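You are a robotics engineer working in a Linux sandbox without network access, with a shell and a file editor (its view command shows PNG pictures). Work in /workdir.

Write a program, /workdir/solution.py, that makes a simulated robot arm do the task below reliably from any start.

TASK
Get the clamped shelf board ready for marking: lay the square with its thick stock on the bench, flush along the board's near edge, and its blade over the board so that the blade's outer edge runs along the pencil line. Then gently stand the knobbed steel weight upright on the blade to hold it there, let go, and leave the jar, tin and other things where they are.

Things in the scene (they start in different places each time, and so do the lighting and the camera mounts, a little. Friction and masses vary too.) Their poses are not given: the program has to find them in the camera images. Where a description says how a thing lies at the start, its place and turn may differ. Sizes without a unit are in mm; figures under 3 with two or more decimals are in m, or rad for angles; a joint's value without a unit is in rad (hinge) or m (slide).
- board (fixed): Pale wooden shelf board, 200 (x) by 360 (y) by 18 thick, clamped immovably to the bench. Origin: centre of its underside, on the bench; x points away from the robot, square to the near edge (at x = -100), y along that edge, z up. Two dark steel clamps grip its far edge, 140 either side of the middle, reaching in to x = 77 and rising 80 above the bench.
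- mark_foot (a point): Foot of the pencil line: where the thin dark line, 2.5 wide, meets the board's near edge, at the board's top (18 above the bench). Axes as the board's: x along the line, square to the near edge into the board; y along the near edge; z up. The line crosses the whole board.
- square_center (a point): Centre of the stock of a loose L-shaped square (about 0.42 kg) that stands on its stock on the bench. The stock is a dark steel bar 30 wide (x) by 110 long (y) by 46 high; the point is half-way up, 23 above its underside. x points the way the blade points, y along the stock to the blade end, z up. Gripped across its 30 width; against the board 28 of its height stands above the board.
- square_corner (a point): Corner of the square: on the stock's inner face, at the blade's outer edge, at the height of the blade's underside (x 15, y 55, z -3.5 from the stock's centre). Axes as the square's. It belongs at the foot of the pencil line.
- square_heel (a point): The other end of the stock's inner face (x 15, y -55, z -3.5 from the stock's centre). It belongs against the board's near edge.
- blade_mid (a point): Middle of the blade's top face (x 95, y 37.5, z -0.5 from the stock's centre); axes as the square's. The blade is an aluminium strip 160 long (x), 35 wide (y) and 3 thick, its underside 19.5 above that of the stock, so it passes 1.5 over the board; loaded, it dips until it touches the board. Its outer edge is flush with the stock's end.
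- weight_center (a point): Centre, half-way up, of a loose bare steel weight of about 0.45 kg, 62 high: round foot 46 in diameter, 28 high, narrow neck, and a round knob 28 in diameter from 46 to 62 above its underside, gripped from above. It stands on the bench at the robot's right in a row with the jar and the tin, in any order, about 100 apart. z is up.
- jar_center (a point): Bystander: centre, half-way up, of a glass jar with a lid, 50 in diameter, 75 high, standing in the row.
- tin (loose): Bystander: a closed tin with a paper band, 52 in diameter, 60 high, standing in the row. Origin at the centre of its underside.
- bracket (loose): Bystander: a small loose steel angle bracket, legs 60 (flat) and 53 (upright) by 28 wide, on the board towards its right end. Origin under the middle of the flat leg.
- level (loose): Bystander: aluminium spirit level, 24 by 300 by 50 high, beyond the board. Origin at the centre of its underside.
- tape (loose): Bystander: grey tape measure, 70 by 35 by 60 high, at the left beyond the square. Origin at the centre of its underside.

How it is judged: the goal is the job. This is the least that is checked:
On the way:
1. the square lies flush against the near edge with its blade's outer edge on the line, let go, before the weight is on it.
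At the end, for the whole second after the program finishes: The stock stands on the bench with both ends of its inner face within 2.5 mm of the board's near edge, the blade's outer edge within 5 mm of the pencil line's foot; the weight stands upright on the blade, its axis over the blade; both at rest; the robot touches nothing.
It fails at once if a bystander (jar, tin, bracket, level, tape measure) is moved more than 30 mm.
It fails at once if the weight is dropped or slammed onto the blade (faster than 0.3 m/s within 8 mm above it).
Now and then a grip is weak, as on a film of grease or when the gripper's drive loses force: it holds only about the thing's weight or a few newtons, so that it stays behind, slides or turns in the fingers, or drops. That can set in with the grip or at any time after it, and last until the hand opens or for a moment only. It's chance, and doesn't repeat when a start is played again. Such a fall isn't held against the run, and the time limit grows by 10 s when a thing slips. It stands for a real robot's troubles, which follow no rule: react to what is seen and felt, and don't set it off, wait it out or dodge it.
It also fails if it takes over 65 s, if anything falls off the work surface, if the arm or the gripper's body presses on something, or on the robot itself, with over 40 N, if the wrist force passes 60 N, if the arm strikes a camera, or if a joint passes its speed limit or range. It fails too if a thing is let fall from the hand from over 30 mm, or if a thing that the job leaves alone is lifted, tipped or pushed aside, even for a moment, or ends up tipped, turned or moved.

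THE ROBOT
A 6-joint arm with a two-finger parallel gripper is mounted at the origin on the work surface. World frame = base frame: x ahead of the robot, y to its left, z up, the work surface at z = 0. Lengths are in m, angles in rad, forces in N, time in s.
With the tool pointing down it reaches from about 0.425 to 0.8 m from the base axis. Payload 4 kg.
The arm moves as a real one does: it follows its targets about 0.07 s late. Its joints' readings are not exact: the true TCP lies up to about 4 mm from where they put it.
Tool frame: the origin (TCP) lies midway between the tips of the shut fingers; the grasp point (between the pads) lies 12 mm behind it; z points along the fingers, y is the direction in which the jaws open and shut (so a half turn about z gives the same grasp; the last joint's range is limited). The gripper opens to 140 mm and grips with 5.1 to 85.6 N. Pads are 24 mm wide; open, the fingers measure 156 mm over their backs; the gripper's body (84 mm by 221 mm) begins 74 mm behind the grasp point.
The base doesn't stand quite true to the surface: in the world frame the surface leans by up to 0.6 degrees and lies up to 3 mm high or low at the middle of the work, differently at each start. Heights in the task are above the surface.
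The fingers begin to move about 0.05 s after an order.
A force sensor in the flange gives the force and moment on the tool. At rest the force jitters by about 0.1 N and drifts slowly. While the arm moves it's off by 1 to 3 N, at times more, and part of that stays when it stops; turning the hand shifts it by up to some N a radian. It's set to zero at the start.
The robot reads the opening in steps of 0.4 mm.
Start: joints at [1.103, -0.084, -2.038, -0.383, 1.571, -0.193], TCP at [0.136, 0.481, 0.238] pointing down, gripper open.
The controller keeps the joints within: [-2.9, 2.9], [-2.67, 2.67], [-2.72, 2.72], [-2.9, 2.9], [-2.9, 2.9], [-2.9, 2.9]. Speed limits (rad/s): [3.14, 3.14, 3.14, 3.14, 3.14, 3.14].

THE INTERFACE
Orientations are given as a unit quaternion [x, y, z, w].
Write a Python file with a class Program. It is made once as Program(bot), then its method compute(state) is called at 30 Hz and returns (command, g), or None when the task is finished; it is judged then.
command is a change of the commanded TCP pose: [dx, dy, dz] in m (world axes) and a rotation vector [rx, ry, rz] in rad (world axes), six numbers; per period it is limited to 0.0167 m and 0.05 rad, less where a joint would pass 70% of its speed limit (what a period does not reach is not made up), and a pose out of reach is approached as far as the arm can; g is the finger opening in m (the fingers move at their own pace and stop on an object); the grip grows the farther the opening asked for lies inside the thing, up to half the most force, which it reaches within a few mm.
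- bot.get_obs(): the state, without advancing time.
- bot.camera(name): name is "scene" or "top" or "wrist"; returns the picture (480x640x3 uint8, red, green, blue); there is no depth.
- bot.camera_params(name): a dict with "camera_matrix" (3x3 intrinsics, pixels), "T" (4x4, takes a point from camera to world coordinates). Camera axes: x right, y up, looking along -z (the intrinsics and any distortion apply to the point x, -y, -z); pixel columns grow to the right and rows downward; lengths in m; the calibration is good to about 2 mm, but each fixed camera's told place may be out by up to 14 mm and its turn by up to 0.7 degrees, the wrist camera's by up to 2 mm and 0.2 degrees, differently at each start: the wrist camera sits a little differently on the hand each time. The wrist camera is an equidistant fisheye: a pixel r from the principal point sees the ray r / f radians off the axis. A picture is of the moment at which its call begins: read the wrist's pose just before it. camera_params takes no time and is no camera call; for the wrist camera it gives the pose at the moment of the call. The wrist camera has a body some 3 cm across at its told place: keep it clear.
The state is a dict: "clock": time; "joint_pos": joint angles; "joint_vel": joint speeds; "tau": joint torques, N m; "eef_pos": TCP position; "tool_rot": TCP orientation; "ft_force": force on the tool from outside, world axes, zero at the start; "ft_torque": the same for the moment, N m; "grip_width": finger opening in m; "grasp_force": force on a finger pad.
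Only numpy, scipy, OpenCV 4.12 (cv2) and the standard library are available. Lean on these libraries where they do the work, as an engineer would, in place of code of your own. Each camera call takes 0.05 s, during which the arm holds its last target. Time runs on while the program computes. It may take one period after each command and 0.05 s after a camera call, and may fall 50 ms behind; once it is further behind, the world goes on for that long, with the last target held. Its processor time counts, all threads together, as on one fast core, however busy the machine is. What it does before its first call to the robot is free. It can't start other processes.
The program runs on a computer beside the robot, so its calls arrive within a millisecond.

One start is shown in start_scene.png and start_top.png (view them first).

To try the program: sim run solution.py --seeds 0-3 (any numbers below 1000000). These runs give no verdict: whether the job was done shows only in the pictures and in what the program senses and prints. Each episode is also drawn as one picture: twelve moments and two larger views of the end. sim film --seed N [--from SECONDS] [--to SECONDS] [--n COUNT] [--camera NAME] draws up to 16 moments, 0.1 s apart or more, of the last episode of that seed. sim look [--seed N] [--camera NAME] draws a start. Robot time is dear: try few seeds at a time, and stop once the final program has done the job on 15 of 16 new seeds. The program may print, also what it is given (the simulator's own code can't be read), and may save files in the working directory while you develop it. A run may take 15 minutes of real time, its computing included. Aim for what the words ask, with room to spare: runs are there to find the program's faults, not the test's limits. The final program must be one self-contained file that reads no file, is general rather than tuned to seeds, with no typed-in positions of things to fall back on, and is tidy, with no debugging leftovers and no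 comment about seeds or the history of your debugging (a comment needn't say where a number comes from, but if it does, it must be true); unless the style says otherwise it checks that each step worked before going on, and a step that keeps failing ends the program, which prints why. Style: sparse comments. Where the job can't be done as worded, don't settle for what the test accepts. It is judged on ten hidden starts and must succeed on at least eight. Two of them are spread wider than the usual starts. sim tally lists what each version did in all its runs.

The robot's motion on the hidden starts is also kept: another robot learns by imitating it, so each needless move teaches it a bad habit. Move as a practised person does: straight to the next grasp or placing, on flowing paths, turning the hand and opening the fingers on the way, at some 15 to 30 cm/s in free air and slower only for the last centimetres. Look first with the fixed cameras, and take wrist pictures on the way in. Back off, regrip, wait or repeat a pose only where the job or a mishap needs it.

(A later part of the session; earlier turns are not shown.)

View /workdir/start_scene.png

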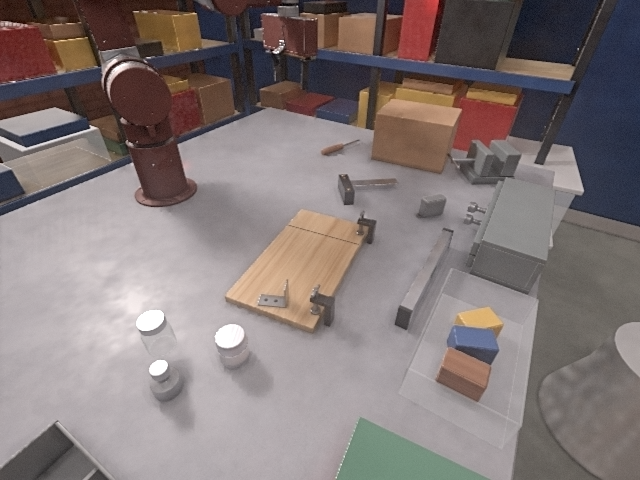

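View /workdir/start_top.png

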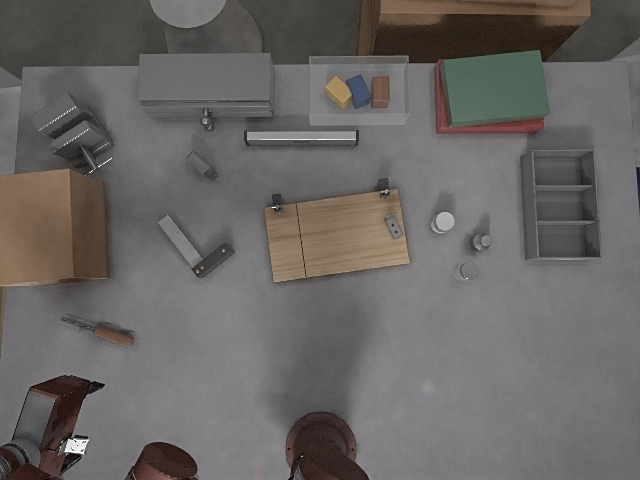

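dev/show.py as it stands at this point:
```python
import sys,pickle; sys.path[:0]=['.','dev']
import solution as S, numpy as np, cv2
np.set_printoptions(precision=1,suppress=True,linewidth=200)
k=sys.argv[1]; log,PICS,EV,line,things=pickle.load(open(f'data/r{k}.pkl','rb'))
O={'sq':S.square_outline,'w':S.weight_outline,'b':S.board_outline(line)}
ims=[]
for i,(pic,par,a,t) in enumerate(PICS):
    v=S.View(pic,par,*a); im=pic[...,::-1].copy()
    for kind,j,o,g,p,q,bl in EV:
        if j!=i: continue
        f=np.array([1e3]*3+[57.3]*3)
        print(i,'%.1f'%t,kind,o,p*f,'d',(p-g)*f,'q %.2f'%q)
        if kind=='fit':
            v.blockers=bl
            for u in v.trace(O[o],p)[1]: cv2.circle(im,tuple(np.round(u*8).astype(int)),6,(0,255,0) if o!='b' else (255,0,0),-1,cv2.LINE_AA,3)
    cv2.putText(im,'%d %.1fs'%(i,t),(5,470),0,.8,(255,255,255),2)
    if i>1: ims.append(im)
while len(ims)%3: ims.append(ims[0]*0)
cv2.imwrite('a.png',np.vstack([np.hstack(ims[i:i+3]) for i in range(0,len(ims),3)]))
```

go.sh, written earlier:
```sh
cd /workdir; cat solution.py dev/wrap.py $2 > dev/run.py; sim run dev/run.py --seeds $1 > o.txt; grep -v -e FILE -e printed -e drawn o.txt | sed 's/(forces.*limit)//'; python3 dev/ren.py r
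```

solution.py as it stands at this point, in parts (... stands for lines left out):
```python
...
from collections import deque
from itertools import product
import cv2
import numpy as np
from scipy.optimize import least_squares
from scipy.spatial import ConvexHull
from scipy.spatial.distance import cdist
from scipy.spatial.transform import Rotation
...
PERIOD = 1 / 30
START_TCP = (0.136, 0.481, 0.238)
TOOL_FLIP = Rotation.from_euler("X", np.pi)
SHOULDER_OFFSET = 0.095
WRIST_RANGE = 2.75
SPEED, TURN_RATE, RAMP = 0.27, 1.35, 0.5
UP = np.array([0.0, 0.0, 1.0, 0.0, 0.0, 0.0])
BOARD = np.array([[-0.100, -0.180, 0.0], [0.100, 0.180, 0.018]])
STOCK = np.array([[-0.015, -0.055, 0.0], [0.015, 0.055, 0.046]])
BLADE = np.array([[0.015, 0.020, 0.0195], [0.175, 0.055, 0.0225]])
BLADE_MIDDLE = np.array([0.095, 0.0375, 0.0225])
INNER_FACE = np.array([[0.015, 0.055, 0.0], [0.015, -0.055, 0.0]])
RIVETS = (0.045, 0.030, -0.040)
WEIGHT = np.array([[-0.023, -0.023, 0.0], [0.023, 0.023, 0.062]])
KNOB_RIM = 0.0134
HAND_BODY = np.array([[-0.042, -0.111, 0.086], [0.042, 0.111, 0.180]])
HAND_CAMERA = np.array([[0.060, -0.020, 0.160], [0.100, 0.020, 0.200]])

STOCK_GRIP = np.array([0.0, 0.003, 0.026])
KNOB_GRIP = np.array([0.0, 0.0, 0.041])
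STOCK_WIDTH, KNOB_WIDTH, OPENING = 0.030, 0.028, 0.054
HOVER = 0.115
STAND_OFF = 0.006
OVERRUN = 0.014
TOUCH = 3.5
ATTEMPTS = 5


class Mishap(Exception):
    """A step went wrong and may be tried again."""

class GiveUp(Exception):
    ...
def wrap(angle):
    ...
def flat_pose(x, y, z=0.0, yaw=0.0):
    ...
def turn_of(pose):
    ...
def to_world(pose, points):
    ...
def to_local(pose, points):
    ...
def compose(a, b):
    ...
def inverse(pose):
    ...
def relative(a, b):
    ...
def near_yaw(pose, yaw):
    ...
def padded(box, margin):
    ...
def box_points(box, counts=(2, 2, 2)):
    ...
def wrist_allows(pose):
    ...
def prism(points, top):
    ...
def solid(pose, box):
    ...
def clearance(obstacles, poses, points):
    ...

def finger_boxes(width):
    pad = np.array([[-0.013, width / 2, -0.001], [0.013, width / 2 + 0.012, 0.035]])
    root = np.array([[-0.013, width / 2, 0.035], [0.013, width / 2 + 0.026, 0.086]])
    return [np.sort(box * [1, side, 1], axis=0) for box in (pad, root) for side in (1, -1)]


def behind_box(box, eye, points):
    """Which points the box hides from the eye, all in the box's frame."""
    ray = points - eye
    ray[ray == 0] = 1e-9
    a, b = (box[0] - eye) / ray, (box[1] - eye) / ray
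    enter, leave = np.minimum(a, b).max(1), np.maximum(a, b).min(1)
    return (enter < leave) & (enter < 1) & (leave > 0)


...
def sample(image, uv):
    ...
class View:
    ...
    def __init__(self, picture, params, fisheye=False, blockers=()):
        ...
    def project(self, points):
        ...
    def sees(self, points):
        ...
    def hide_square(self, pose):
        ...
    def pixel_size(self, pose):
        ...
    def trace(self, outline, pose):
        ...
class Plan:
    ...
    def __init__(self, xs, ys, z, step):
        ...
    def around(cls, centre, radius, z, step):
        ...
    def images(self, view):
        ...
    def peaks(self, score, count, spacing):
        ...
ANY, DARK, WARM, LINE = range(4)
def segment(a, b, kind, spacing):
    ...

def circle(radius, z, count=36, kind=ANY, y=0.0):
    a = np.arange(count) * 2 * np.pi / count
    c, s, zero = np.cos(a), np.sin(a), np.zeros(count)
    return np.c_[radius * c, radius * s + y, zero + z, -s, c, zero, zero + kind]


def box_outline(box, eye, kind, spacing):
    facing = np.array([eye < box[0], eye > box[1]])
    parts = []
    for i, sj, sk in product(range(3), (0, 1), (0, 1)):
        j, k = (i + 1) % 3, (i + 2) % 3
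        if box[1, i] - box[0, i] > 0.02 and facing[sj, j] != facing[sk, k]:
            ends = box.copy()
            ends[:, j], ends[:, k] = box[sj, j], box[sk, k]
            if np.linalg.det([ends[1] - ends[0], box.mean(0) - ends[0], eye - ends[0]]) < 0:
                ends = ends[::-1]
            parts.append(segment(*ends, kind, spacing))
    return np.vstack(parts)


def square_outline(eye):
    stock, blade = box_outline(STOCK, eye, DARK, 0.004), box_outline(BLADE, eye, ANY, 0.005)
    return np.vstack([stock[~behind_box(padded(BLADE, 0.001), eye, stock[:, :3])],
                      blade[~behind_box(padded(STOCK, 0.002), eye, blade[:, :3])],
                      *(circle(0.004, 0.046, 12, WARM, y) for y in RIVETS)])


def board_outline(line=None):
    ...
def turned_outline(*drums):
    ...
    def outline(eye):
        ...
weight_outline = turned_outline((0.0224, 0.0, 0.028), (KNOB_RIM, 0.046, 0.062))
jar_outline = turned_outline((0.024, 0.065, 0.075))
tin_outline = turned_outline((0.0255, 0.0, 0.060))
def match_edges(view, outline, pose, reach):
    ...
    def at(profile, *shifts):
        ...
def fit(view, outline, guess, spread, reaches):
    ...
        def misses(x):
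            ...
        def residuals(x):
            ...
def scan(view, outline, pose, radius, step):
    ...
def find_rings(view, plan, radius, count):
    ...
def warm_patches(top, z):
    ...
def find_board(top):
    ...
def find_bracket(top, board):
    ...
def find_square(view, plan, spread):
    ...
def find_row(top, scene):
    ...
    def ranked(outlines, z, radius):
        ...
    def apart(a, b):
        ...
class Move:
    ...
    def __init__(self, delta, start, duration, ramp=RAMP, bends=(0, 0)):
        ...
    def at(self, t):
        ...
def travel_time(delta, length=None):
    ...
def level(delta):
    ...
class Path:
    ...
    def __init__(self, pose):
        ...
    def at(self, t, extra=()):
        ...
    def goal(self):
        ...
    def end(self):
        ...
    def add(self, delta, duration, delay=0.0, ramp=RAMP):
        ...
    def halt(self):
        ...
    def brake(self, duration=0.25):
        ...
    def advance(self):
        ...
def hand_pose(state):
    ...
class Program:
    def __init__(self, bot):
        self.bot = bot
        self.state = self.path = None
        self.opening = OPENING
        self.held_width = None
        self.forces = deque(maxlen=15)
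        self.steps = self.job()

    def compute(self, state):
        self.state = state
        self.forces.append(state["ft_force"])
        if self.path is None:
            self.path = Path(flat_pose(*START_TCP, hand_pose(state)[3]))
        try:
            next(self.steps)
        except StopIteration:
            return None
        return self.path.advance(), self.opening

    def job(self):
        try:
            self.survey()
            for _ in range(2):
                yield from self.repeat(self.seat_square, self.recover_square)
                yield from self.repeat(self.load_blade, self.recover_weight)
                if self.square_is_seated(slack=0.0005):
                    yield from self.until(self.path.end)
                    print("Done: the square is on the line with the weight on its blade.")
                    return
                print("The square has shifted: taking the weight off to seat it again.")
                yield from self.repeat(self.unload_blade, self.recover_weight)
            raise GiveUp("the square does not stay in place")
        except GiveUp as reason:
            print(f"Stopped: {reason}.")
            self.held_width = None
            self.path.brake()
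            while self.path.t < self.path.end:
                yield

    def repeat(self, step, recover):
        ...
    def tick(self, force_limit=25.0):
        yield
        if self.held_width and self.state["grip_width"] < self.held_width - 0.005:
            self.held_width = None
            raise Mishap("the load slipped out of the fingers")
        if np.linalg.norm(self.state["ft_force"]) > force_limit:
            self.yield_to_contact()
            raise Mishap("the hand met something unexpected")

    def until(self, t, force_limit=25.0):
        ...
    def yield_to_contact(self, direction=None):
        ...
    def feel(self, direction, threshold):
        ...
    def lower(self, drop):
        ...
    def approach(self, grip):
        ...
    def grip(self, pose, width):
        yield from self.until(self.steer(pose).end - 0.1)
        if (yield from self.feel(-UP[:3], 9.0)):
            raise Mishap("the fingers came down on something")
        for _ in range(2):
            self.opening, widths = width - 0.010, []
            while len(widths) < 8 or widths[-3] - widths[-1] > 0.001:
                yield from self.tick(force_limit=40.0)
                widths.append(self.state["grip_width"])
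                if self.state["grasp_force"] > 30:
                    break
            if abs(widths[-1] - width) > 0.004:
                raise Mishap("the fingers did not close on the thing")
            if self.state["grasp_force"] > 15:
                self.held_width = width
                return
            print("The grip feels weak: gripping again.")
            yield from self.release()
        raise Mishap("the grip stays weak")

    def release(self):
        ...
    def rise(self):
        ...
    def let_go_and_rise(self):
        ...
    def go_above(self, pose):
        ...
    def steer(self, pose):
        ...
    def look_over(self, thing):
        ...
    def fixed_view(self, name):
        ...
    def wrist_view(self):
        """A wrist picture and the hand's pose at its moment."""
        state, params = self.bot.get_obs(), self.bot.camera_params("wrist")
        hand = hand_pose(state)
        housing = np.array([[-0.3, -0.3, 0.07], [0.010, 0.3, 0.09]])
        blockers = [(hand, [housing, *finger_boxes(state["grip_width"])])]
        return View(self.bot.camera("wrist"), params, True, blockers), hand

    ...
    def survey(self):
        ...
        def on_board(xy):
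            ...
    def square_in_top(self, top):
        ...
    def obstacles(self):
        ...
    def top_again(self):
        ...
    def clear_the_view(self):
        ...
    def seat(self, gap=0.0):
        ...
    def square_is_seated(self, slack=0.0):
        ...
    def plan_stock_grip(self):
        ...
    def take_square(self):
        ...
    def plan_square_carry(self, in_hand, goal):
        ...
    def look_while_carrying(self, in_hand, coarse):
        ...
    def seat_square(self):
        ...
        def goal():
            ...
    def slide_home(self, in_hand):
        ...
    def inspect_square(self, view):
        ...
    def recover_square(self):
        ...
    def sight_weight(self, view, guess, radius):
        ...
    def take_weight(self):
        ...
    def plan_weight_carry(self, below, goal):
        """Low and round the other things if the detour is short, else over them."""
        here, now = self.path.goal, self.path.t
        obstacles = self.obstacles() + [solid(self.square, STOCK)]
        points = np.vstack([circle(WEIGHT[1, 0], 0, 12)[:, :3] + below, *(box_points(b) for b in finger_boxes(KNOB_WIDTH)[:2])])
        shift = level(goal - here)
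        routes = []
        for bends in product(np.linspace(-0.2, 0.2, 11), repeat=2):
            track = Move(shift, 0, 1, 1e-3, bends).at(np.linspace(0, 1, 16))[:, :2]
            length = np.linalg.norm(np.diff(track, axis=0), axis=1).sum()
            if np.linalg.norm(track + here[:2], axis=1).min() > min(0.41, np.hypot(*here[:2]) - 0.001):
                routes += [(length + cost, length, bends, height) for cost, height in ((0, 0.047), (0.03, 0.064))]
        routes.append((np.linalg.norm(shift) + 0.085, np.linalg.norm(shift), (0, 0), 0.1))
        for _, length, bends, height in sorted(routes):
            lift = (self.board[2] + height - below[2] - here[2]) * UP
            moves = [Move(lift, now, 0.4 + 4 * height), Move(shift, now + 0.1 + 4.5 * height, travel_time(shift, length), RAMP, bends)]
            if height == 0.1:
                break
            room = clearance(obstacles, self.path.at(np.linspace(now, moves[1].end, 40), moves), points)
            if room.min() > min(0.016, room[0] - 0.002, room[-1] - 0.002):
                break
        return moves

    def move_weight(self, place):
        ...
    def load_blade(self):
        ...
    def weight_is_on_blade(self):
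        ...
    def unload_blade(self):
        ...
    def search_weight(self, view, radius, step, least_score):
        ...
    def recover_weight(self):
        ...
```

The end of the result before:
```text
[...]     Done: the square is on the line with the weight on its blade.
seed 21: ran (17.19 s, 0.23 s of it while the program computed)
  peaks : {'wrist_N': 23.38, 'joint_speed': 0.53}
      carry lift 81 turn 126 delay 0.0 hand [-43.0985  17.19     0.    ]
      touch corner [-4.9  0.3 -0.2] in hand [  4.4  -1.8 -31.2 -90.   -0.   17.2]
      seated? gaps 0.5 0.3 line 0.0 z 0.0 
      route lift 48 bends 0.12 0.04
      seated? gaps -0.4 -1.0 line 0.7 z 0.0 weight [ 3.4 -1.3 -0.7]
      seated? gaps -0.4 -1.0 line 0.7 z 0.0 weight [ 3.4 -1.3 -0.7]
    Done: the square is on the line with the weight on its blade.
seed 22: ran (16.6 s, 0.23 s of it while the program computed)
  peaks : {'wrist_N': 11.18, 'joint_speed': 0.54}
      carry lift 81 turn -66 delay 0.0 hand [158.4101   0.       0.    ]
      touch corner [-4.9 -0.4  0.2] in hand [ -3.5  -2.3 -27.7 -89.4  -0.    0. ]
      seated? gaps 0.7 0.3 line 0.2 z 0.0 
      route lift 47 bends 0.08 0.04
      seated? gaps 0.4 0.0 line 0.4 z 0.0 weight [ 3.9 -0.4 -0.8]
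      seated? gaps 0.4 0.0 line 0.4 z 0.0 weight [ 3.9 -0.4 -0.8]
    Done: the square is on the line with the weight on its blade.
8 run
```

```bash
cd /workdir; python3 - <<'E'
s=open('solution.py').read()
def rep(a,b,n=1):
    global s
    assert s.count(a)==n,(s.count(a),a)
    s=s.replace(a,b)
rep('''        self.held_width = None
        self.forces = deque(maxlen=15)
''','''        self.held_width = self.taken_from = None
        self.forces, self.pad_forces = deque(maxlen=15), deque(maxlen=3)
''')
rep('''        self.forces.append(state["ft_force"])
''','''        self.forces.append(state["ft_force"])
        self.pad_forces.append(state["grasp_force"])
''')
rep('''        if np.linalg.norm(self.state["ft_force"]) > force_limit:
''','''        # While the load is still over its place, a fading grip is best met by putting it back.
        if self.taken_from is not None and np.linalg.norm(self.path.at(self.path.t)[:2] - self.taken_from) > 0.005:
            self.taken_from = None
        if self.held_width and self.taken_from is not None and max(self.pad_forces) < FIRM_GRIP:
            self.taken_from = None
            raise Mishap("the grip has gone weak")
        if np.linalg.norm(self.state["ft_force"]) > force_limit:
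''')
rep('self.state["grasp_force"] > 30:','self.state["grasp_force"] > FIRM_GRIP:')
rep('''            if self.state["grasp_force"] > 15:
                self.held_width = width
''','''            if self.state["grasp_force"] > FIRM_GRIP:
                self.held_width, self.taken_from = width, self.path.goal[:2]
''')
rep("TOUCH = 3.5","TOUCH, FIRM_GRIP = 3.5, 26.0")
rep('''            if np.linalg.norm(track + here[:2], axis=1).min() > min(0.41, np.hypot(*here[:2]) - 0.001):
''','''            reach = np.linalg.norm(track + here[:2], axis=1)
            if reach.min() >= min(0.41, reach[0]) and reach.max() <= max(0.72, reach[0]):
''')
open('solution.py','w').write(s)
E
cat > dev/inj2.py <<'E'

_Q=Program
class Program(_Q):
    left=0; done=False
    def inject(s,out):
        p=to_local(s.board,s.state['eef_pos'])
        if s.held_width==STOCK_WIDTH and not s.done and p[0]>-.112 and p[1]<.2:
            s.done=True; s.left=4; print('  INJECT',p,'at %.1f'%s.state['clock'])
        if s.left: s.left-=1; return out[0],.032
        return out
    def recover_square(s):
        yield from super().recover_square(); print('  recovered',relative(s.board,s.square)*[1e3,1e3,1e3,57.3,57.3,57.3])
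E
cat > dev/inj3.py <<'E'

_Q=Program
class Program(_Q):
    n=0; left=0; k=0
    def slide_home(s,ih):
        s.n+=1
        if s.n==1: ih=ih+[.006,0,0,0,0,0]
        yield from super().slide_home(ih)
    def square_is_seated(s,slack=0.0):
        r=super().square_is_seated(slack); return r and not (slack and s.n==2)
    def inject(s,out):
        if s.held_width==KNOB_WIDTH:
            s.k+=1
            if s.k==3: s.left=1
        if s.left and s.opening>.04: s.left=0
        if s.left and s.held_width: return out[0],.0278
        return out
E
bash dev/go.sh 1,4,6,9 dev/inj2.py; bash dev/go.sh 2,3 dev/inj3.py
```

```text
seed 1: ran (20.69 s, 0.19 s of it while the program computed)
  peaks : {'wrist_N': 14.18, 'joint_speed': 0.59}
      carry lift 56 turn 162 delay 0.0 hand [-64.6335   0.       0.    ]
      INJECT [-0.0309  0.1945  0.0847] at 5.5
    5.8 s: the load slipped out of the fingers.
      recovered [-41.1721 150.4772  16.5483 -65.4579   0.       0.    ]
      carry lift 40 turn 65 delay 0.0 hand [32.3551  0.      0.    ]
      touch corner [-5.  -0.2  1.8] in hand [ -3.2  -0.5 -27.2 -89.8  -0.    0. ]
      seated? gaps 1.0 1.3 line 0.4 z 0.0 
      route lift 48 bends 0.04 0.04
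      seated? gaps 0.3 -0.4 line -0.3 z 0.0 weight [ 2.3 -1.5 -1.9]
      seated? gaps 0.3 -0.4 line -0.3 z 0.0 weight [ 2.3 -1.5 -1.9]
    Done: the square is on the line with the weight on its blade.
      WEAK [(5.58, 0.0), (5.61, 0.0), (5.64, 0.0), (5.67, 0.0), (5.71, 0.0), (5.74, 0.0)] 6
seed 4: ran (16.13 s, 0.27 s of it while the program computed)
  peaks : {'wrist_N': 12.85, 'joint_speed': 0.52}
      carry lift 56 turn 74 delay 0.0 hand [7.9625 0.     0.    ]
      touch corner [-5.   0.2 -1.1] in hand [ -3.9  -1.9 -30.7 -89.9   0.   -0. ]
      seated? gaps 0.3 0.2 line -0.2 z 0.0 
      route lift 101 bends 0.00 0.00
      seated? gaps -0.2 -0.6 line -0.2 z 0.0 weight [ 3.9 -0.5 -1. ]
      seated? gaps -0.2 -0.6 line -0.2 z 0.0 weight [ 3.9 -0.5 -1. ]
    Done: the square is on the line with the weight on its blade.
seed 6: ran (25.27 s, 0.3 s of it while the program computed)
  peaks : {'wrist_N': 13.36, 'joint_speed': 0.42}
      carry lift 80 turn 58 delay 0.0 hand [30.3848  0.      0.    ]
      INJECT [-0.0961  0.1997  0.1093] at 5.0
    5.3 s: the load slipped out of the fingers.
      recovered [-99.9278 155.5143  20.3755 -12.2579   0.       0.    ]
      carry lift 62 turn 12 delay 0.0 hand [76.2536  0.      0.    ]
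    8.6 s: the grip has gone weak.
      recovered [-99.4083 154.8144  20.1775 -11.9856   0.       0.    ]
      carry lift 37 turn 12 delay 0.0 hand [76.4702  0.      0.    ]
      touch corner [-5.5  0.2  2.8] in hand [ -3.1  -3.1 -25.8 -89.3  -0.   -0. ]
      seated? gaps 0.9 1.0 line -0.1 z 0.0 
      route lift 100 bends 0.00 0.00
      seated? gaps -0.2 -1.1 line -1.2 z 0.0 weight [ 4.  -1.  -2.3]
      seated? gaps -0.2 -1.1 line -1.2 z 0.0 weight [ 4.  -1.  -2.3]
    Done: the square is on the line with the weight on its blade.
      WEAK [(5.07, 0.0), (5.1, 0.2), (5.13, 0.0), (5.17, 0.0), (5.2, 0.0), (5.23, 0.0), (8.57, 21.0), (8.6, 17.7), (8.63, 17.0), (8.67, 16.8), (8.7, 16.8)] 11
seed 9: ran (20.82 s, 0.18 s of it while the program computed)
  peaks : {'wrist_N': 11.55, 'joint_speed': 0.49}
      carry lift 81 turn -78 delay 0.0 hand [172.1025   0.       0.    ]
      INJECT [-0.0684  0.1933  0.1085] at 4.7
    5.0 s: the load slipped out of the fingers.
      recovered [-99.0002 218.5264   5.4414  -8.3857  -0.3825  -8.5042]
      carry lift 71 turn 8 delay 0.0 hand [86.7064 10.4069 -3.0064]
      touch corner [-4.6  0.2  4.1] in hand [ -5.4  -3.6 -31.5 -89.2  -0.    0. ]
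      seated? gaps 0.9 0.7 line 0.5 z 0.0 
      route lift 48 bends 0.08 0.00
      seated? gaps 0.3 0.3 line 0.9 z 0.0 weight [ 4.2 -0.1 -0.4]
      seated? gaps 0.3 0.3 line 0.9 z 0.0 weight [ 4.2 -0.1 -0.4]
    Done: the square is on the line with the weight on its blade.
      WEAK [(4.8, 0.0), (4.83, 0.0), (4.87, 0.0), (4.9, 0.0), (4.93, 0.0), (4.97, 0.0)] 6
4 run
seed 2: ran (51.63 s, 0.67 s of it while the program computed)
  peaks : {'wrist_N': 19.97, 'joint_speed': 0.47}
      carry lift 56 turn 58 delay 0.0 hand [24.8105  0.      0.    ]
      touch corner [-5.   6.4 -2.4] in hand [  2.2  -2.2 -28.4 -90.   -0.   -0. ]
      seated? gaps 0.8 0.8 line -5.9 z 0.0 
    7.9 s: the square is not flush on the line.
      carry lift 31 turn -0 delay 0.0 hand [82.615  0.     0.   ]
      touch corner [-4.9  0.4 -2.9] in hand [ -3.5  -2.2 -28.3 -90.   -0.   -0. ]
      seated? gaps 0.2 -0.5 line -1.1 z 0.0 
      route lift 101 bends 0.00 0.00
    17.8 s: the grip has gone weak.
      route lift 101 bends 0.00 0.00
      seated? gaps -0.5 -0.9 line -0.1 z 0.0 weight [ 3.5 -2.3  0.2]
      seated? gaps -0.5 -0.9 line -0.1 z 0.0 weight [ 3.5 -2.3  0.2]
    The square has shifted: taking the weight off to seat it again.
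      route lift 78 bends 0.00 0.00
      carry lift 32 turn 0 delay 0.0 hand [82.5641  0.      0.    ]
      touch corner [-5.3  0.3 -0.4] in hand [ -3.5  -3.1 -28.5 -89.4  -0.8   1.2]
      seated? gaps 0.5 1.2 line -0.0 z 0.0 weight [  43.4 -561.1  -22.4]
      route lift 100 bends 0.00 0.00
      seated? gaps -0.4 0.3 line 0.7 z 0.0 weight [ 3.3 -2.7 -0.1]
      seated? gaps -0.4 0.3 line 0.7 z 0.0 weight [ 3.3 -2.7 -0.1]
    Done: the square is on the line with the weight on its blade.
      WEAK [(17.75, 17.1), (17.78, 2.4), (17.82, 0.1), (17.85, 0.2), (17.88, 0.5), (17.92, 0.5), (17.95, 0.0), (17.98, 0.0), (18.02, 0.0), (18.05, 0.0), (18.08, 0.0), (18.12, 0.0)] 55
seed 3: ran (33.62 s, 0.18 s of it while the program computed)
  peaks : {'wrist_N': 27.74, 'joint_speed': 0.3}
      carry lift 56 turn -113 delay 0.0 hand [24.6416  0.      0.    ]
      touch corner [-4.8 -6.   5.2] in hand [  3.1  -2.2 -27.1  89.1   1.3   7. ]
      seated? gaps 3.2 2.2 line -1.0 z 0.0 
    7.8 s: the square is not flush on the line.
      carry lift 29 turn -0 delay 0.0 hand [-88.7473   0.       0.    ]
      touch corner [-5.   0.1  2. ] in hand [ -4.   -1.7 -32.5  89.5   0.3   7.1]
      seated? gaps 2.3 1.4 line -5.0 z 0.0 
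    13.2 s: the square is not flush on the line.
    15.3 s: the fingers came down on something.
      carry lift 30 turn -0 delay 0.0 hand [-88.6808   0.       0.    ]
      touch corner [-5.1  0.1 -1.8] in hand [  2.2  -0.4 -30.3  90.2  -1.1   0.3]
      seated? gaps 1.6 0.5 line 0.5 z 0.0 
      route lift 48 bends 0.04 0.04
    24.1 s: the grip has gone weak.
      route lift 48 bends 0.04 0.04
      seated? gaps 0.9 0.2 line 0.8 z 0.0 weight [-0.1 -0.6  1. ]
      seated? gaps 0.9 0.2 line 0.8 z 0.0 weight [-0.1 -0.6  1. ]
    Done: the square is on the line with the weight on its blade.
      WEAK [(24.03, 17.0), (24.07, 3.5), (24.1, 0.8), (24.13, 0.4), (24.17, 0.5), (24.2, 0.4), (24.23, 0.0), (24.27, 0.0), (24.3, 0.0), (24.33, 0.0), (24.37, 0.0), (24.4, 0.0)] 54
2 run
```

```bash
cd /workdir; python3 dev/show.py 3 | head -40;  python3 -c "
import cv2; a=cv2.imread('a.png'); cv2.imwrite('a.png',a[:1920])"
```

View /workdir/a.png

```text
0 0.0 fit b [634.7 -35.    6.9   1.5   0.    0. ] d [ 0.3 -0.2  6.9  0.4  0.   0. ] q 0.89
0 0.0 fit sq [514.5 278.7   0.  115.    0.    0. ] d [ 0.3 -2.3  0.  -0.3  0.   0. ] q 0.84
1 0.0 fit b [629.5 -18.  -13.4   1.7   0.    0. ] d [ -5.2  17.  -20.3   0.2   0.    0. ] q 0.84
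2 2.2 fit sq [513.1 289.7  -5.5 114.6   0.    0. ] d [-0.6 -0.3 -1.6 -0.1  0.   0. ] q 0.74
3 5.3 fit sq [511.7  26.3  48.3  26.4   0.    0. ] d [-1.6 -1.2 -2.2  0.2  0.   0. ] q 0.59
3 5.3 fit sq [508.4  31.4  50.5  26.    1.2   7.1] d [-4.8  3.9 -0.  -0.2  1.2  7. ] q 0.72
3 5.3 fit b [630.9 -25.7  -4.3   1.2   0.    0. ] d [-2.4 -1.7  1.2 -0.3  0.   0. ] q 0.97
4 5.9 fit sq [511.2 -46.2  30.4   0.5  -0.1   0.1] d [ 0.4 -0.1 -0.4 -0.7  0.   0. ] q 0.62
4 5.9 fit b [632.4 -23.5  -4.8   0.9   0.    0. ] d [ 1.5  2.2 -0.5 -0.3  0.   0. ] q 0.68
5 7.8 fit b [632.6 -23.5  -5.5   0.8   0.    0. ] d [ 0.2  0.  -0.7 -0.1  0.   0. ] q 0.80
5 7.8 fit sq [515.2 -44.2  -5.5   1.3   0.    0. ] d [-0.6 -4.9  0.   0.5  0.   0. ] q 0.63
6 8.2 fit sq [516.  -43.3  -6.4   1.   -0.7   1.5] d [ 1.3  0.5 -1.5  0.2 -0.7  1.5] q 0.75
7 8.8 fit sq [515.6 -44.4  -3.5   1.3   0.    0. ] d [ 0.6  0.3 -0.1 -0.1  0.   0. ] q 0.74
8 10.7 fit sq [510.7 -43.7  24.2   1.4  -0.    0. ] d [-0.9  0.6 -1.2  0.2  0.   0. ] q 0.53
8 10.7 fit sq [511.6 -43.7  24.    1.   -1.2   0.7] d [-0.1  0.7 -1.4 -0.2 -1.2  0.7] q 0.58
8 10.7 fit b [632.8 -23.2  -5.5   0.9   0.    0. ] d [0.2 0.3 0.  0.1 0.  0. ] q 0.81
9 11.3 fit sq [512.  -43.   13.3   1.    0.1   0. ] d [ 0.  -0.  -0.2  0.1  0.   0. ] q 0.46
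9 11.3 fit sq [511.  -36.6   9.1   0.2   0.4   7.1] d [-0.9  6.4 -4.5 -0.7  0.3  7.1] q 0.63
9 11.3 fit b [633.  -23.1  -5.5   0.7   0.    0. ] d [ 0.2  0.1  0.  -0.2  0.   0. ] q 0.60
10 13.2 fit b [632.5 -23.6  -5.2   0.9   0.    0. ] d [-0.5 -0.5  0.3  0.2  0.   0. ] q 0.87
10 13.2 fit sq [516.  -48.6  -5.2   1.4   0.    0. ] d [-0.6 -4.3  0.   0.8  0.   0. ] q 0.76
11 13.6 fit sq [516.2 -46.5  -7.2   0.9  -0.3   3.1] d [ 0.7  1.7 -2.6  0.1 -0.3  3.1] q 0.73
12 14.3 fit sq [516.9 -41.8 -13.8   0.7  -1.1   6.2] d [ 1.2  5.7 -6.6  0.  -1.1  6.2] q 0.78
13 16.0 fit sq [516.5 -48.1  -5.8   1.2  -0.6  -0.1] d [ 0.8  0.7 -1.1  1.2 -0.6 -0.1] q 0.75
14 16.7 fit sq [516.1 -48.5  -4.3   1.3   0.    0. ] d [ 0.  -0.4  1.4  0.7  0.   0. ] q 0.71
15 18.5 fit sq [510.4 -48.5  25.6   1.7  -0.    0. ] d [-1.7 -0.  -0.2  0.5  0.   0. ] q 0.58
15 18.5 fit sq [511.1 -47.8  22.4   1.7  -1.2   0.3] d [-1.   0.7 -3.4  0.4 -1.1  0.3] q 0.70
15 18.5 fit b [632.4 -23.6  -4.8   1.    0.    0. ] d [-0.1  0.1  0.4  0.1  0.   0. ] q 0.53
16 19.1 fit sq [512.  -43.2  12.3   0.8   0.1   0. ] d [ 0.6  0.2 -0.1 -0.2  0.   0. ] q 0.58
16 19.1 fit sq [512.2 -37.    7.1  -0.    0.1   6.5] d [ 0.7  6.3 -5.3 -1.  -0.   6.5] q 0.66
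16 19.1 fit b [632.3 -23.6  -4.8   1.    0.    0. ] d [-0.1 -0.  -0.  -0.   0.   0. ] q 0.79
17 21.4 fit b [632.2 -23.7  -4.9   1.    0.    0. ] d [-0.1 -0.1 -0.1  0.   0.   0. ] q 0.92
17 21.4 fit sq [516.5 -43.2  -4.9   1.5   0.    0. ] d [-1.  -0.5  0.   0.5  0.   0. ] q 0.73
18 22.6 scan w [ 472.4 -256.2   -4.9    0.     0.     0. ] d [ 1.5 -4.5  0.   0.   0.   0. ] q 0.49
18 22.6 fit w [ 471.8 -255.2   -4.9    0.     0.     0. ] d [-0.6  0.9  0.   0.   0.   0. ] q 0.47
20 27.3 scan w [ 471.5 -254.6   -4.9    0.     0.     0. ] d [0. 0. 0. 0. 0. 0.] q 0.61
20 27.3 fit w [ 471.4 -254.7   -4.9    0.     0.     0. ] d [-0.2 -0.1  0.   0.   0.   0. ] q 0.53
21 32.2 scan w [610.2  -3.6  17.6   0.    0.    0. ] d [-1.5 -0.   0.   0.   0.   0. ] q 0.45
21 32.2 fit w [610.4  -3.6  17.6   0.    0.    0. ] d [0.2 0.  0.  0.  0.  0. ] q 0.55
21 32.2 fit b [631.6 -23.3  -5.9   1.    0.    0. ] d [-0.6  0.3 -1.   0.   0.   0. ] q 0.93
```

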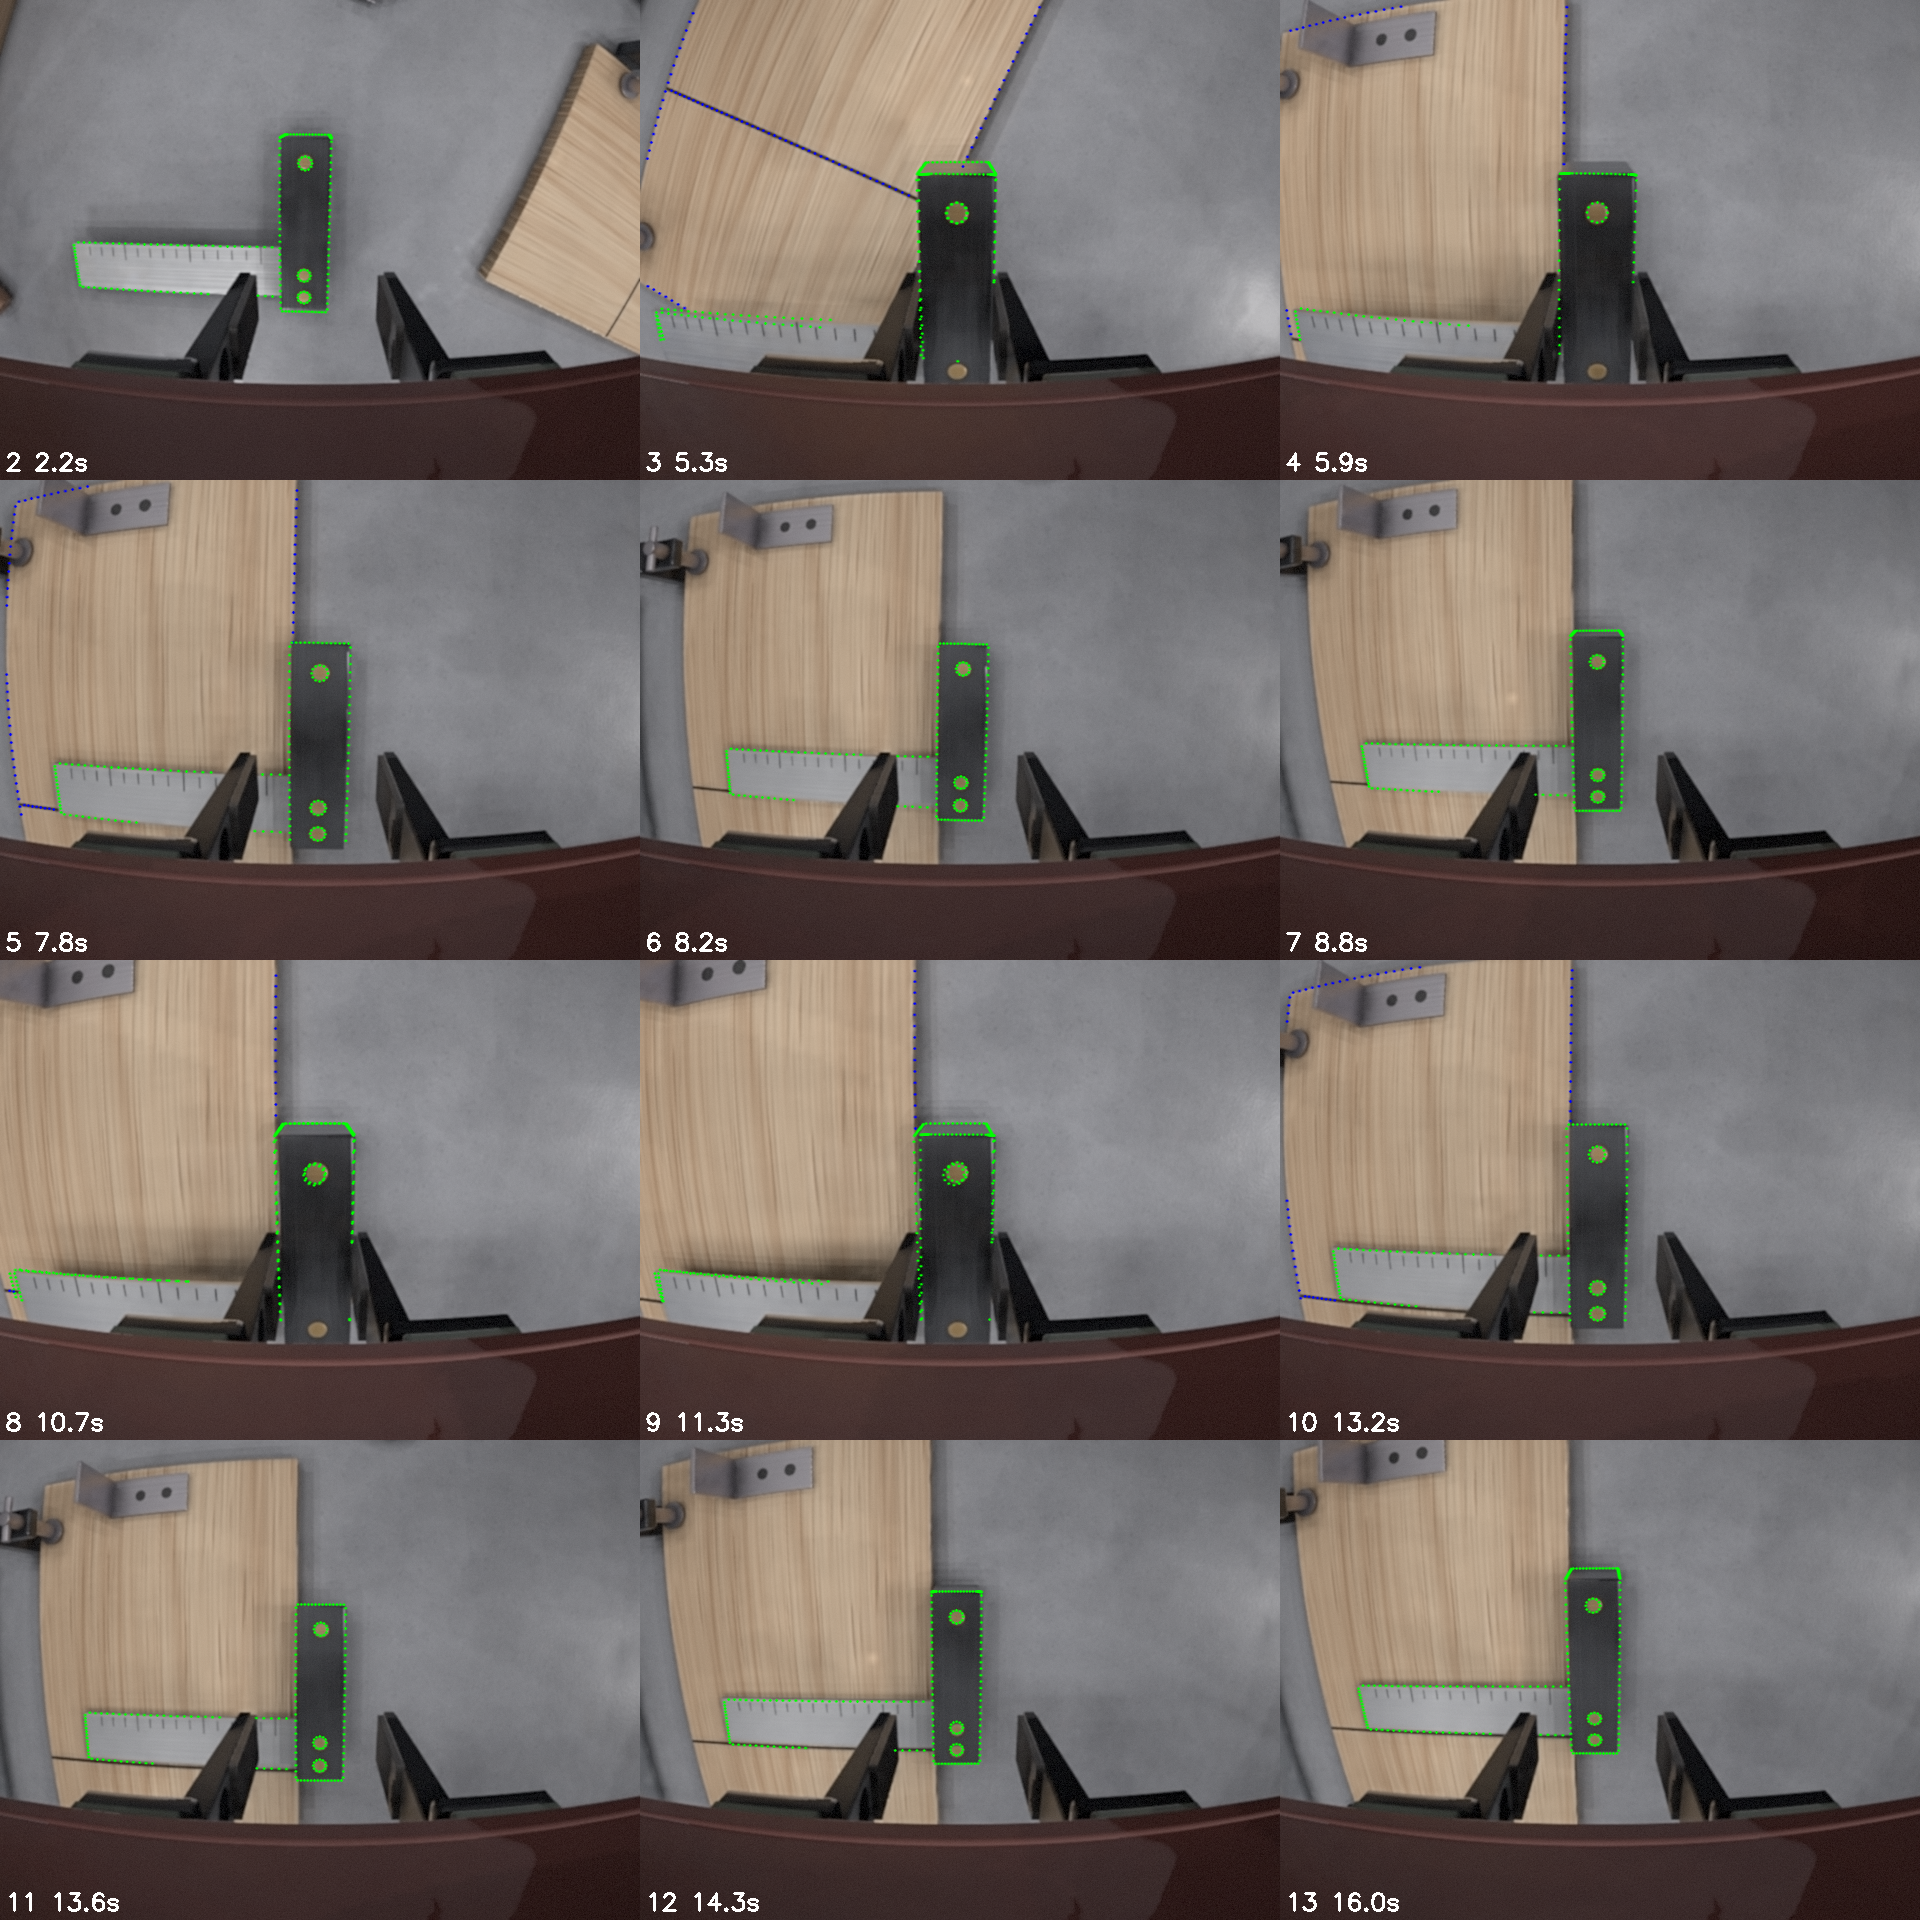

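```bash
cd /workdir; cat > dev/t8.py <<'E'
import sys,pickle,glob; sys.path[:0]=['.','dev']
from solution import *
np.set_printoptions(precision=1,suppress=True,linewidth=200)
f=np.array([1e3]*3+[57.3]*3); A=[];B=[]
for fn in sorted(glob.glob('data/r*.pkl')):
    log,PICS,EV,line,things=pickle.load(open(fn,'rb')); seen=set(); o1=[]
    for kind,j,o,g,p,q,bl in EV:
        if kind!='fit' or o!='sq' or j<2 or j in seen or not PICS[j][2]: continue
        seen.add(j)
        st=min(log,key=lambda l:abs(l[1]['clock']-PICS[j][3]))[1]; w=st['grip_width']
        v=View(*PICS[j][:2],True,[(bl[0][0],hand_blockers(w) if 'hand_blockers' in globals() else bl[0][1])]+bl[1:])
        if abs(w-.03)<.002:
            a,qa=fit(v,square_outline,g,[0.003, 0.003, 0.005, 0.01, 0, 0], [0.005, 0.003, 0.0015])
            b,qb=fit(v,square_outline,g,[0.01, 0.01, 0.01, 0.01, 0.01, 0.2],[0.012, 0.008, 0.004, 0.002])
            A.append([qa,qb,(b-g)[5]*57.3,relative(bl[0][0],a)[2]*1e3]); o1.append('H%d q%.2f/%.2f r%.1f z%.1f'%(j,*A[-1]))
        elif PICS[j][3]<3.2 or len(bl)==1:
            a=find_square(v,Plan.around(p,.085,p[2]+.046,.001),[.01,.01,.004,.1,0,0]); b=find_square(v,Plan.around(p,.085,p[2]+.046,.001),[.01,.01,.01,.1,.1,.1])
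            if a is None or b is None: o1.append('F%d none'%j); continue
            B.append([a[2]*1e3,b[2]*1e3,*b[4:]*57.3]); o1.append('F%d z%.1f/%.1f t%.1f,%.1f'%(j,*B[-1]))
    if len(sys.argv)>1: print(fn[5:-4],' | '.join(o1[:7]))
A=np.array(A);B=np.array(B); print('q',np.percentile(A[:,0],[0,10,50])*100,'roll',np.percentile(abs(A[:,2]),[50,90,100]),'tilt',np.percentile(abs(B[:,2:]),[50,90],axis=0))
E
python3 dev/t8.py; python3 - <<'E'
s=open('solution.py').read()
def rep(a,b,n=1):
    global s
    assert s.count(a)==n,(s.count(a),a)
    s=s.replace(a,b)
def between(a,b,new):
    global s
    i=s.index(a); j=s.index(b,i) if b else len(s); s=s[:i]+new+s[j:]
between("def box_outline","def square_outline",'''def box_outline(box, eye, kind, spacing, top_rim=False):
    """The level edges of a box's silhouette, and if asked the rest of its top face's rim."""
    parts = []
    for across, side in product((0, 1), (0, 1)):
        ends = box.copy()
        ends[:, across] = box[side, across]
        if across == side:
            ends = ends[::-1]
        facing = (eye[across] > box[1, across]) if side else (eye[across] < box[0, across])
        ends[:, 2] = box[0 if facing else 1, 2]
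        parts.append(segment(*ends, kind, spacing))
        if facing and top_rim:
            ends[:, 2] = box[1, 2]
            parts.append(segment(*ends, ANY, spacing))
    return np.vstack(parts)


''')
rep("        if across == side:\n","        if across == side:\n")
rep("box_outline(STOCK, eye, DARK, 0.004)","box_outline(STOCK, eye, DARK, 0.004, True)")
rep('''        housing = np.array([[-0.3, -0.3, 0.07], [0.010, 0.3, 0.09]])
        blockers = [(hand, [housing, *finger_boxes(state["grip_width"])])]
''','''        blockers = [(hand, hand_blockers(state["grip_width"]))]
''')
rep("def behind_box",'''def hand_blockers(width):
    """What of the hand stands in the wrist camera's view: housing, carriages and fingers."""
    housing = np.array([[-0.3, -0.3, 0.07], [0.004, 0.3, 0.075]])
    carriage = np.array([[-0.3, width / 2, 0.07], [0.011, width / 2 + 0.08, 0.075]])
    return [housing, carriage, np.sort(carriage * [1, -1, 1], axis=0), *finger_boxes(width)]


def behind_box''')
open('solution.py','w').write(s)
E
python3 - <<'E'
import sys; sys.path.insert(0,'/workdir')
from solution import *
r=box_outline(STOCK,np.array([0,0,1.]),DARK,.05); print(np.cross(r[:,3:6],-r[:,:3])[:,2].min())
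E
python3 dev/t8.py v
```

```text
q [ 9.7 58.2 71. ] roll [0.7 1.7 7.1] tilt [[0.4 0.6]
 [1.5 4.1]]
0.015
r0 F2 z-0.2/1.5 t0.6,0.4 | H3 q0.76/0.83 r0.2 z-28.8 | H4 q0.77/0.82 r0.1 z-28.7 | F5 z-0.6/1.0 t0.5,0.4
r1 F2 z-2.5/-4.2 t-0.8,-1.2 | F3 z14.4/14.6 t0.4,-0.8 | F4 z12.9/14.4 t0.5,-0.7 | H5 q0.73/0.81 r-1.1 z-26.7 | H6 q0.74/0.68 r-0.6 z-26.6
r10 F2 z-2.1/-2.4 t-0.1,0.7 | F3 z-1.9/-2.2 t0.1,0.9 | F4 z-2.0/-2.5 t-0.1,0.7 | H5 q0.72/0.77 r-0.1 z-29.4 | H6 q0.77/0.73 r0.2 z-30.0
r11 F2 z-9.2/-9.8 t-0.2,0.5 | H3 q0.72/0.81 r-0.1 z-30.0 | F4 z-6.5/-7.0 t-0.2,-0.2 | F5 z-7.8/-8.7 t-0.3,-0.1 | H6 q0.71/0.74 r-0.2 z-28.4 | H7 q0.69/0.61 r-0.5 z-26.0
r12 F2 z-3.7/-4.6 t-0.4,-0.4 | H3 q0.81/0.78 r-0.9 z-28.7 | H4 q0.45/0.44 r-8.8 z-19.1 | F5 z-1.2/-2.0 t-0.3,-0.0 | F6 z-1.0/-1.8 t-0.3,-0.1 | H7 q0.80/0.83 r-0.2 z-27.8 | H8 q0.68/0.86 r-0.2 z-26.5
r13 F2 z-2.5/-2.0 t0.2,0.4 | H3 q0.78/0.84 r0.1 z-25.7 | F4 z-4.3/-4.3 t-0.1,-0.6 | F5 z-4.2/-3.9 t0.1,-0.0 | H6 q0.81/0.82 r-0.1 z-27.1 | H7 q0.81/0.88 r0.1 z-26.2
r14 F2 z-5.6/-6.0 t-0.1,0.4 | F3 z12.9/12.6 t-0.2,0.0 | F4 z12.5/13.4 t-1.1,0.1 | H5 q0.63/0.70 r-0.4 z-27.6 | H6 q0.69/0.57 r-0.5 z-26.8
r15 F2 z-2.7/-2.8 t0.0,-0.3 | H3 q0.76/0.81 r-0.7 z-28.3 | H4 q0.72/0.88 r-0.9 z-30.2
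r16 F2 z-2.5/-3.0 t-0.4,-2.0 | H3 q0.75/0.62 r-9.3 z-27.5 | H4 q0.58/0.72 r-0.6 z-25.9
r17 F2 z-0.8/-0.2 t0.2,-0.1 | F3 z-0.7/-0.5 t0.1,-0.1 | F4 z-0.8/-1.0 t-0.1,-0.1 | H5 q0.80/0.83 r0.0 z-26.7 | H6 q0.80/0.81 r0.2 z-27.0
r18 F2 z-0.9/-1.2 t-0.4,-0.6 | H3 q0.68/0.90 r-0.4 z-29.0 | H4 q0.85/0.78 r-0.5 z-30.1
r19 F2 z-3.0/-5.2 t-0.9,-0.6 | H3 q0.74/0.81 r0.2 z-28.9 | H4 q0.84/0.83 r0.4 z-27.6
r2 F2 z-3.4/-3.5 t-0.0,-0.1 | H3 q0.72/0.80 r-0.1 z-30.6 | H4 q0.78/0.67 r-0.1 z-29.4 | F6 z-4.9/-4.4 t0.3,0.6 | F7 z-4.8/-4.5 t0.2,0.6 | H8 q0.72/0.82 r0.3 z-29.9 | H9 q0.69/0.82 r0.6 z-27.1
r20 F2 z-5.6/-5.4 t0.1,-0.4 | H3 q0.80/0.91 r-0.4 z-27.9 | H4 q0.82/0.83 r-0.3 z-28.0
r21 F2 z-4.8/-4.2 t-1.5,0.1 | H3 q0.74/0.77 r-0.4 z-29.0 | H4 q0.64/0.71 r-0.1 z-32.7
r22 F2 z-6.9/-7.2 t-0.1,-0.0 | H3 q0.71/0.78 r0.4 z-26.8 | H4 q0.73/0.77 r0.3 z-25.9
r3 F2 z-3.9/-8.9 t-0.8,2.3 | H3 q0.62/0.68 r7.3 z-25.7 | H4 q0.58/0.62 r-0.0 z-27.8 | F6 z-3.2/-6.3 t-0.6,1.5 | F7 z-3.1/-10.3 t-0.9,3.9 | H8 q0.70/0.81 r0.5 z-27.0 | H9 q0.63/0.58 r7.1 z-27.2
r4 F2 z-3.5/-3.6 t-0.0,-0.1 | H3 q0.80/0.86 r-0.7 z-29.9 | H4 q0.81/0.87 r-0.7 z-29.5
r5 F2 z-2.9/-3.6 t-0.3,-0.4 | H3 q0.64/0.66 r-0.6 z-29.5 | H4 q0.81/0.83 r-0.5 z-28.7
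r6 F2 z-2.3/-1.3 t0.2,-0.7 | F3 z16.8/18.0 t0.6,0.5 | F4 z16.5/18.1 t0.7,0.2 | F5 z16.6/18.4 t0.7,0.2 | F6 z16.5/18.2 t0.6,-0.0 | H7 q0.73/0.80 r0.1 z-28.7 | H8 q0.61/0.72 r0.3 z-24.1
r7 F2 z1.2/0.7 t-0.3,-0.2 | H3 q0.59/0.62 r1.4 z-31.7 | H4 q0.65/0.64 r0.4 z-31.8
r8 F2 z-4.9/-8.2 t-1.3,-3.3 | H3 q0.10/0.30 r-6.2 z-26.6 | F4 z-4.4/-3.1 t0.6,0.3 | F5 z-4.8/-4.2 t0.3,0.3 | H6 q0.76/0.88 r-0.0 z-27.4 | H7 q0.82/0.84 r0.4 z-27.1
r9 F2 z-5.7/-5.7 t0.1,1.3 | F3 z-6.9/-1.0 t-0.4,-7.4 | F4 none | H5 q0.74/0.81 r-0.8 z-28.9 | H6 q0.69/0.77 r-1.0 z-31.1
q [10.1 59.7 72.2] roll [0.4 6.2 9.3] tilt [[0.3 0.4]
 [0.9 2.9]]
```

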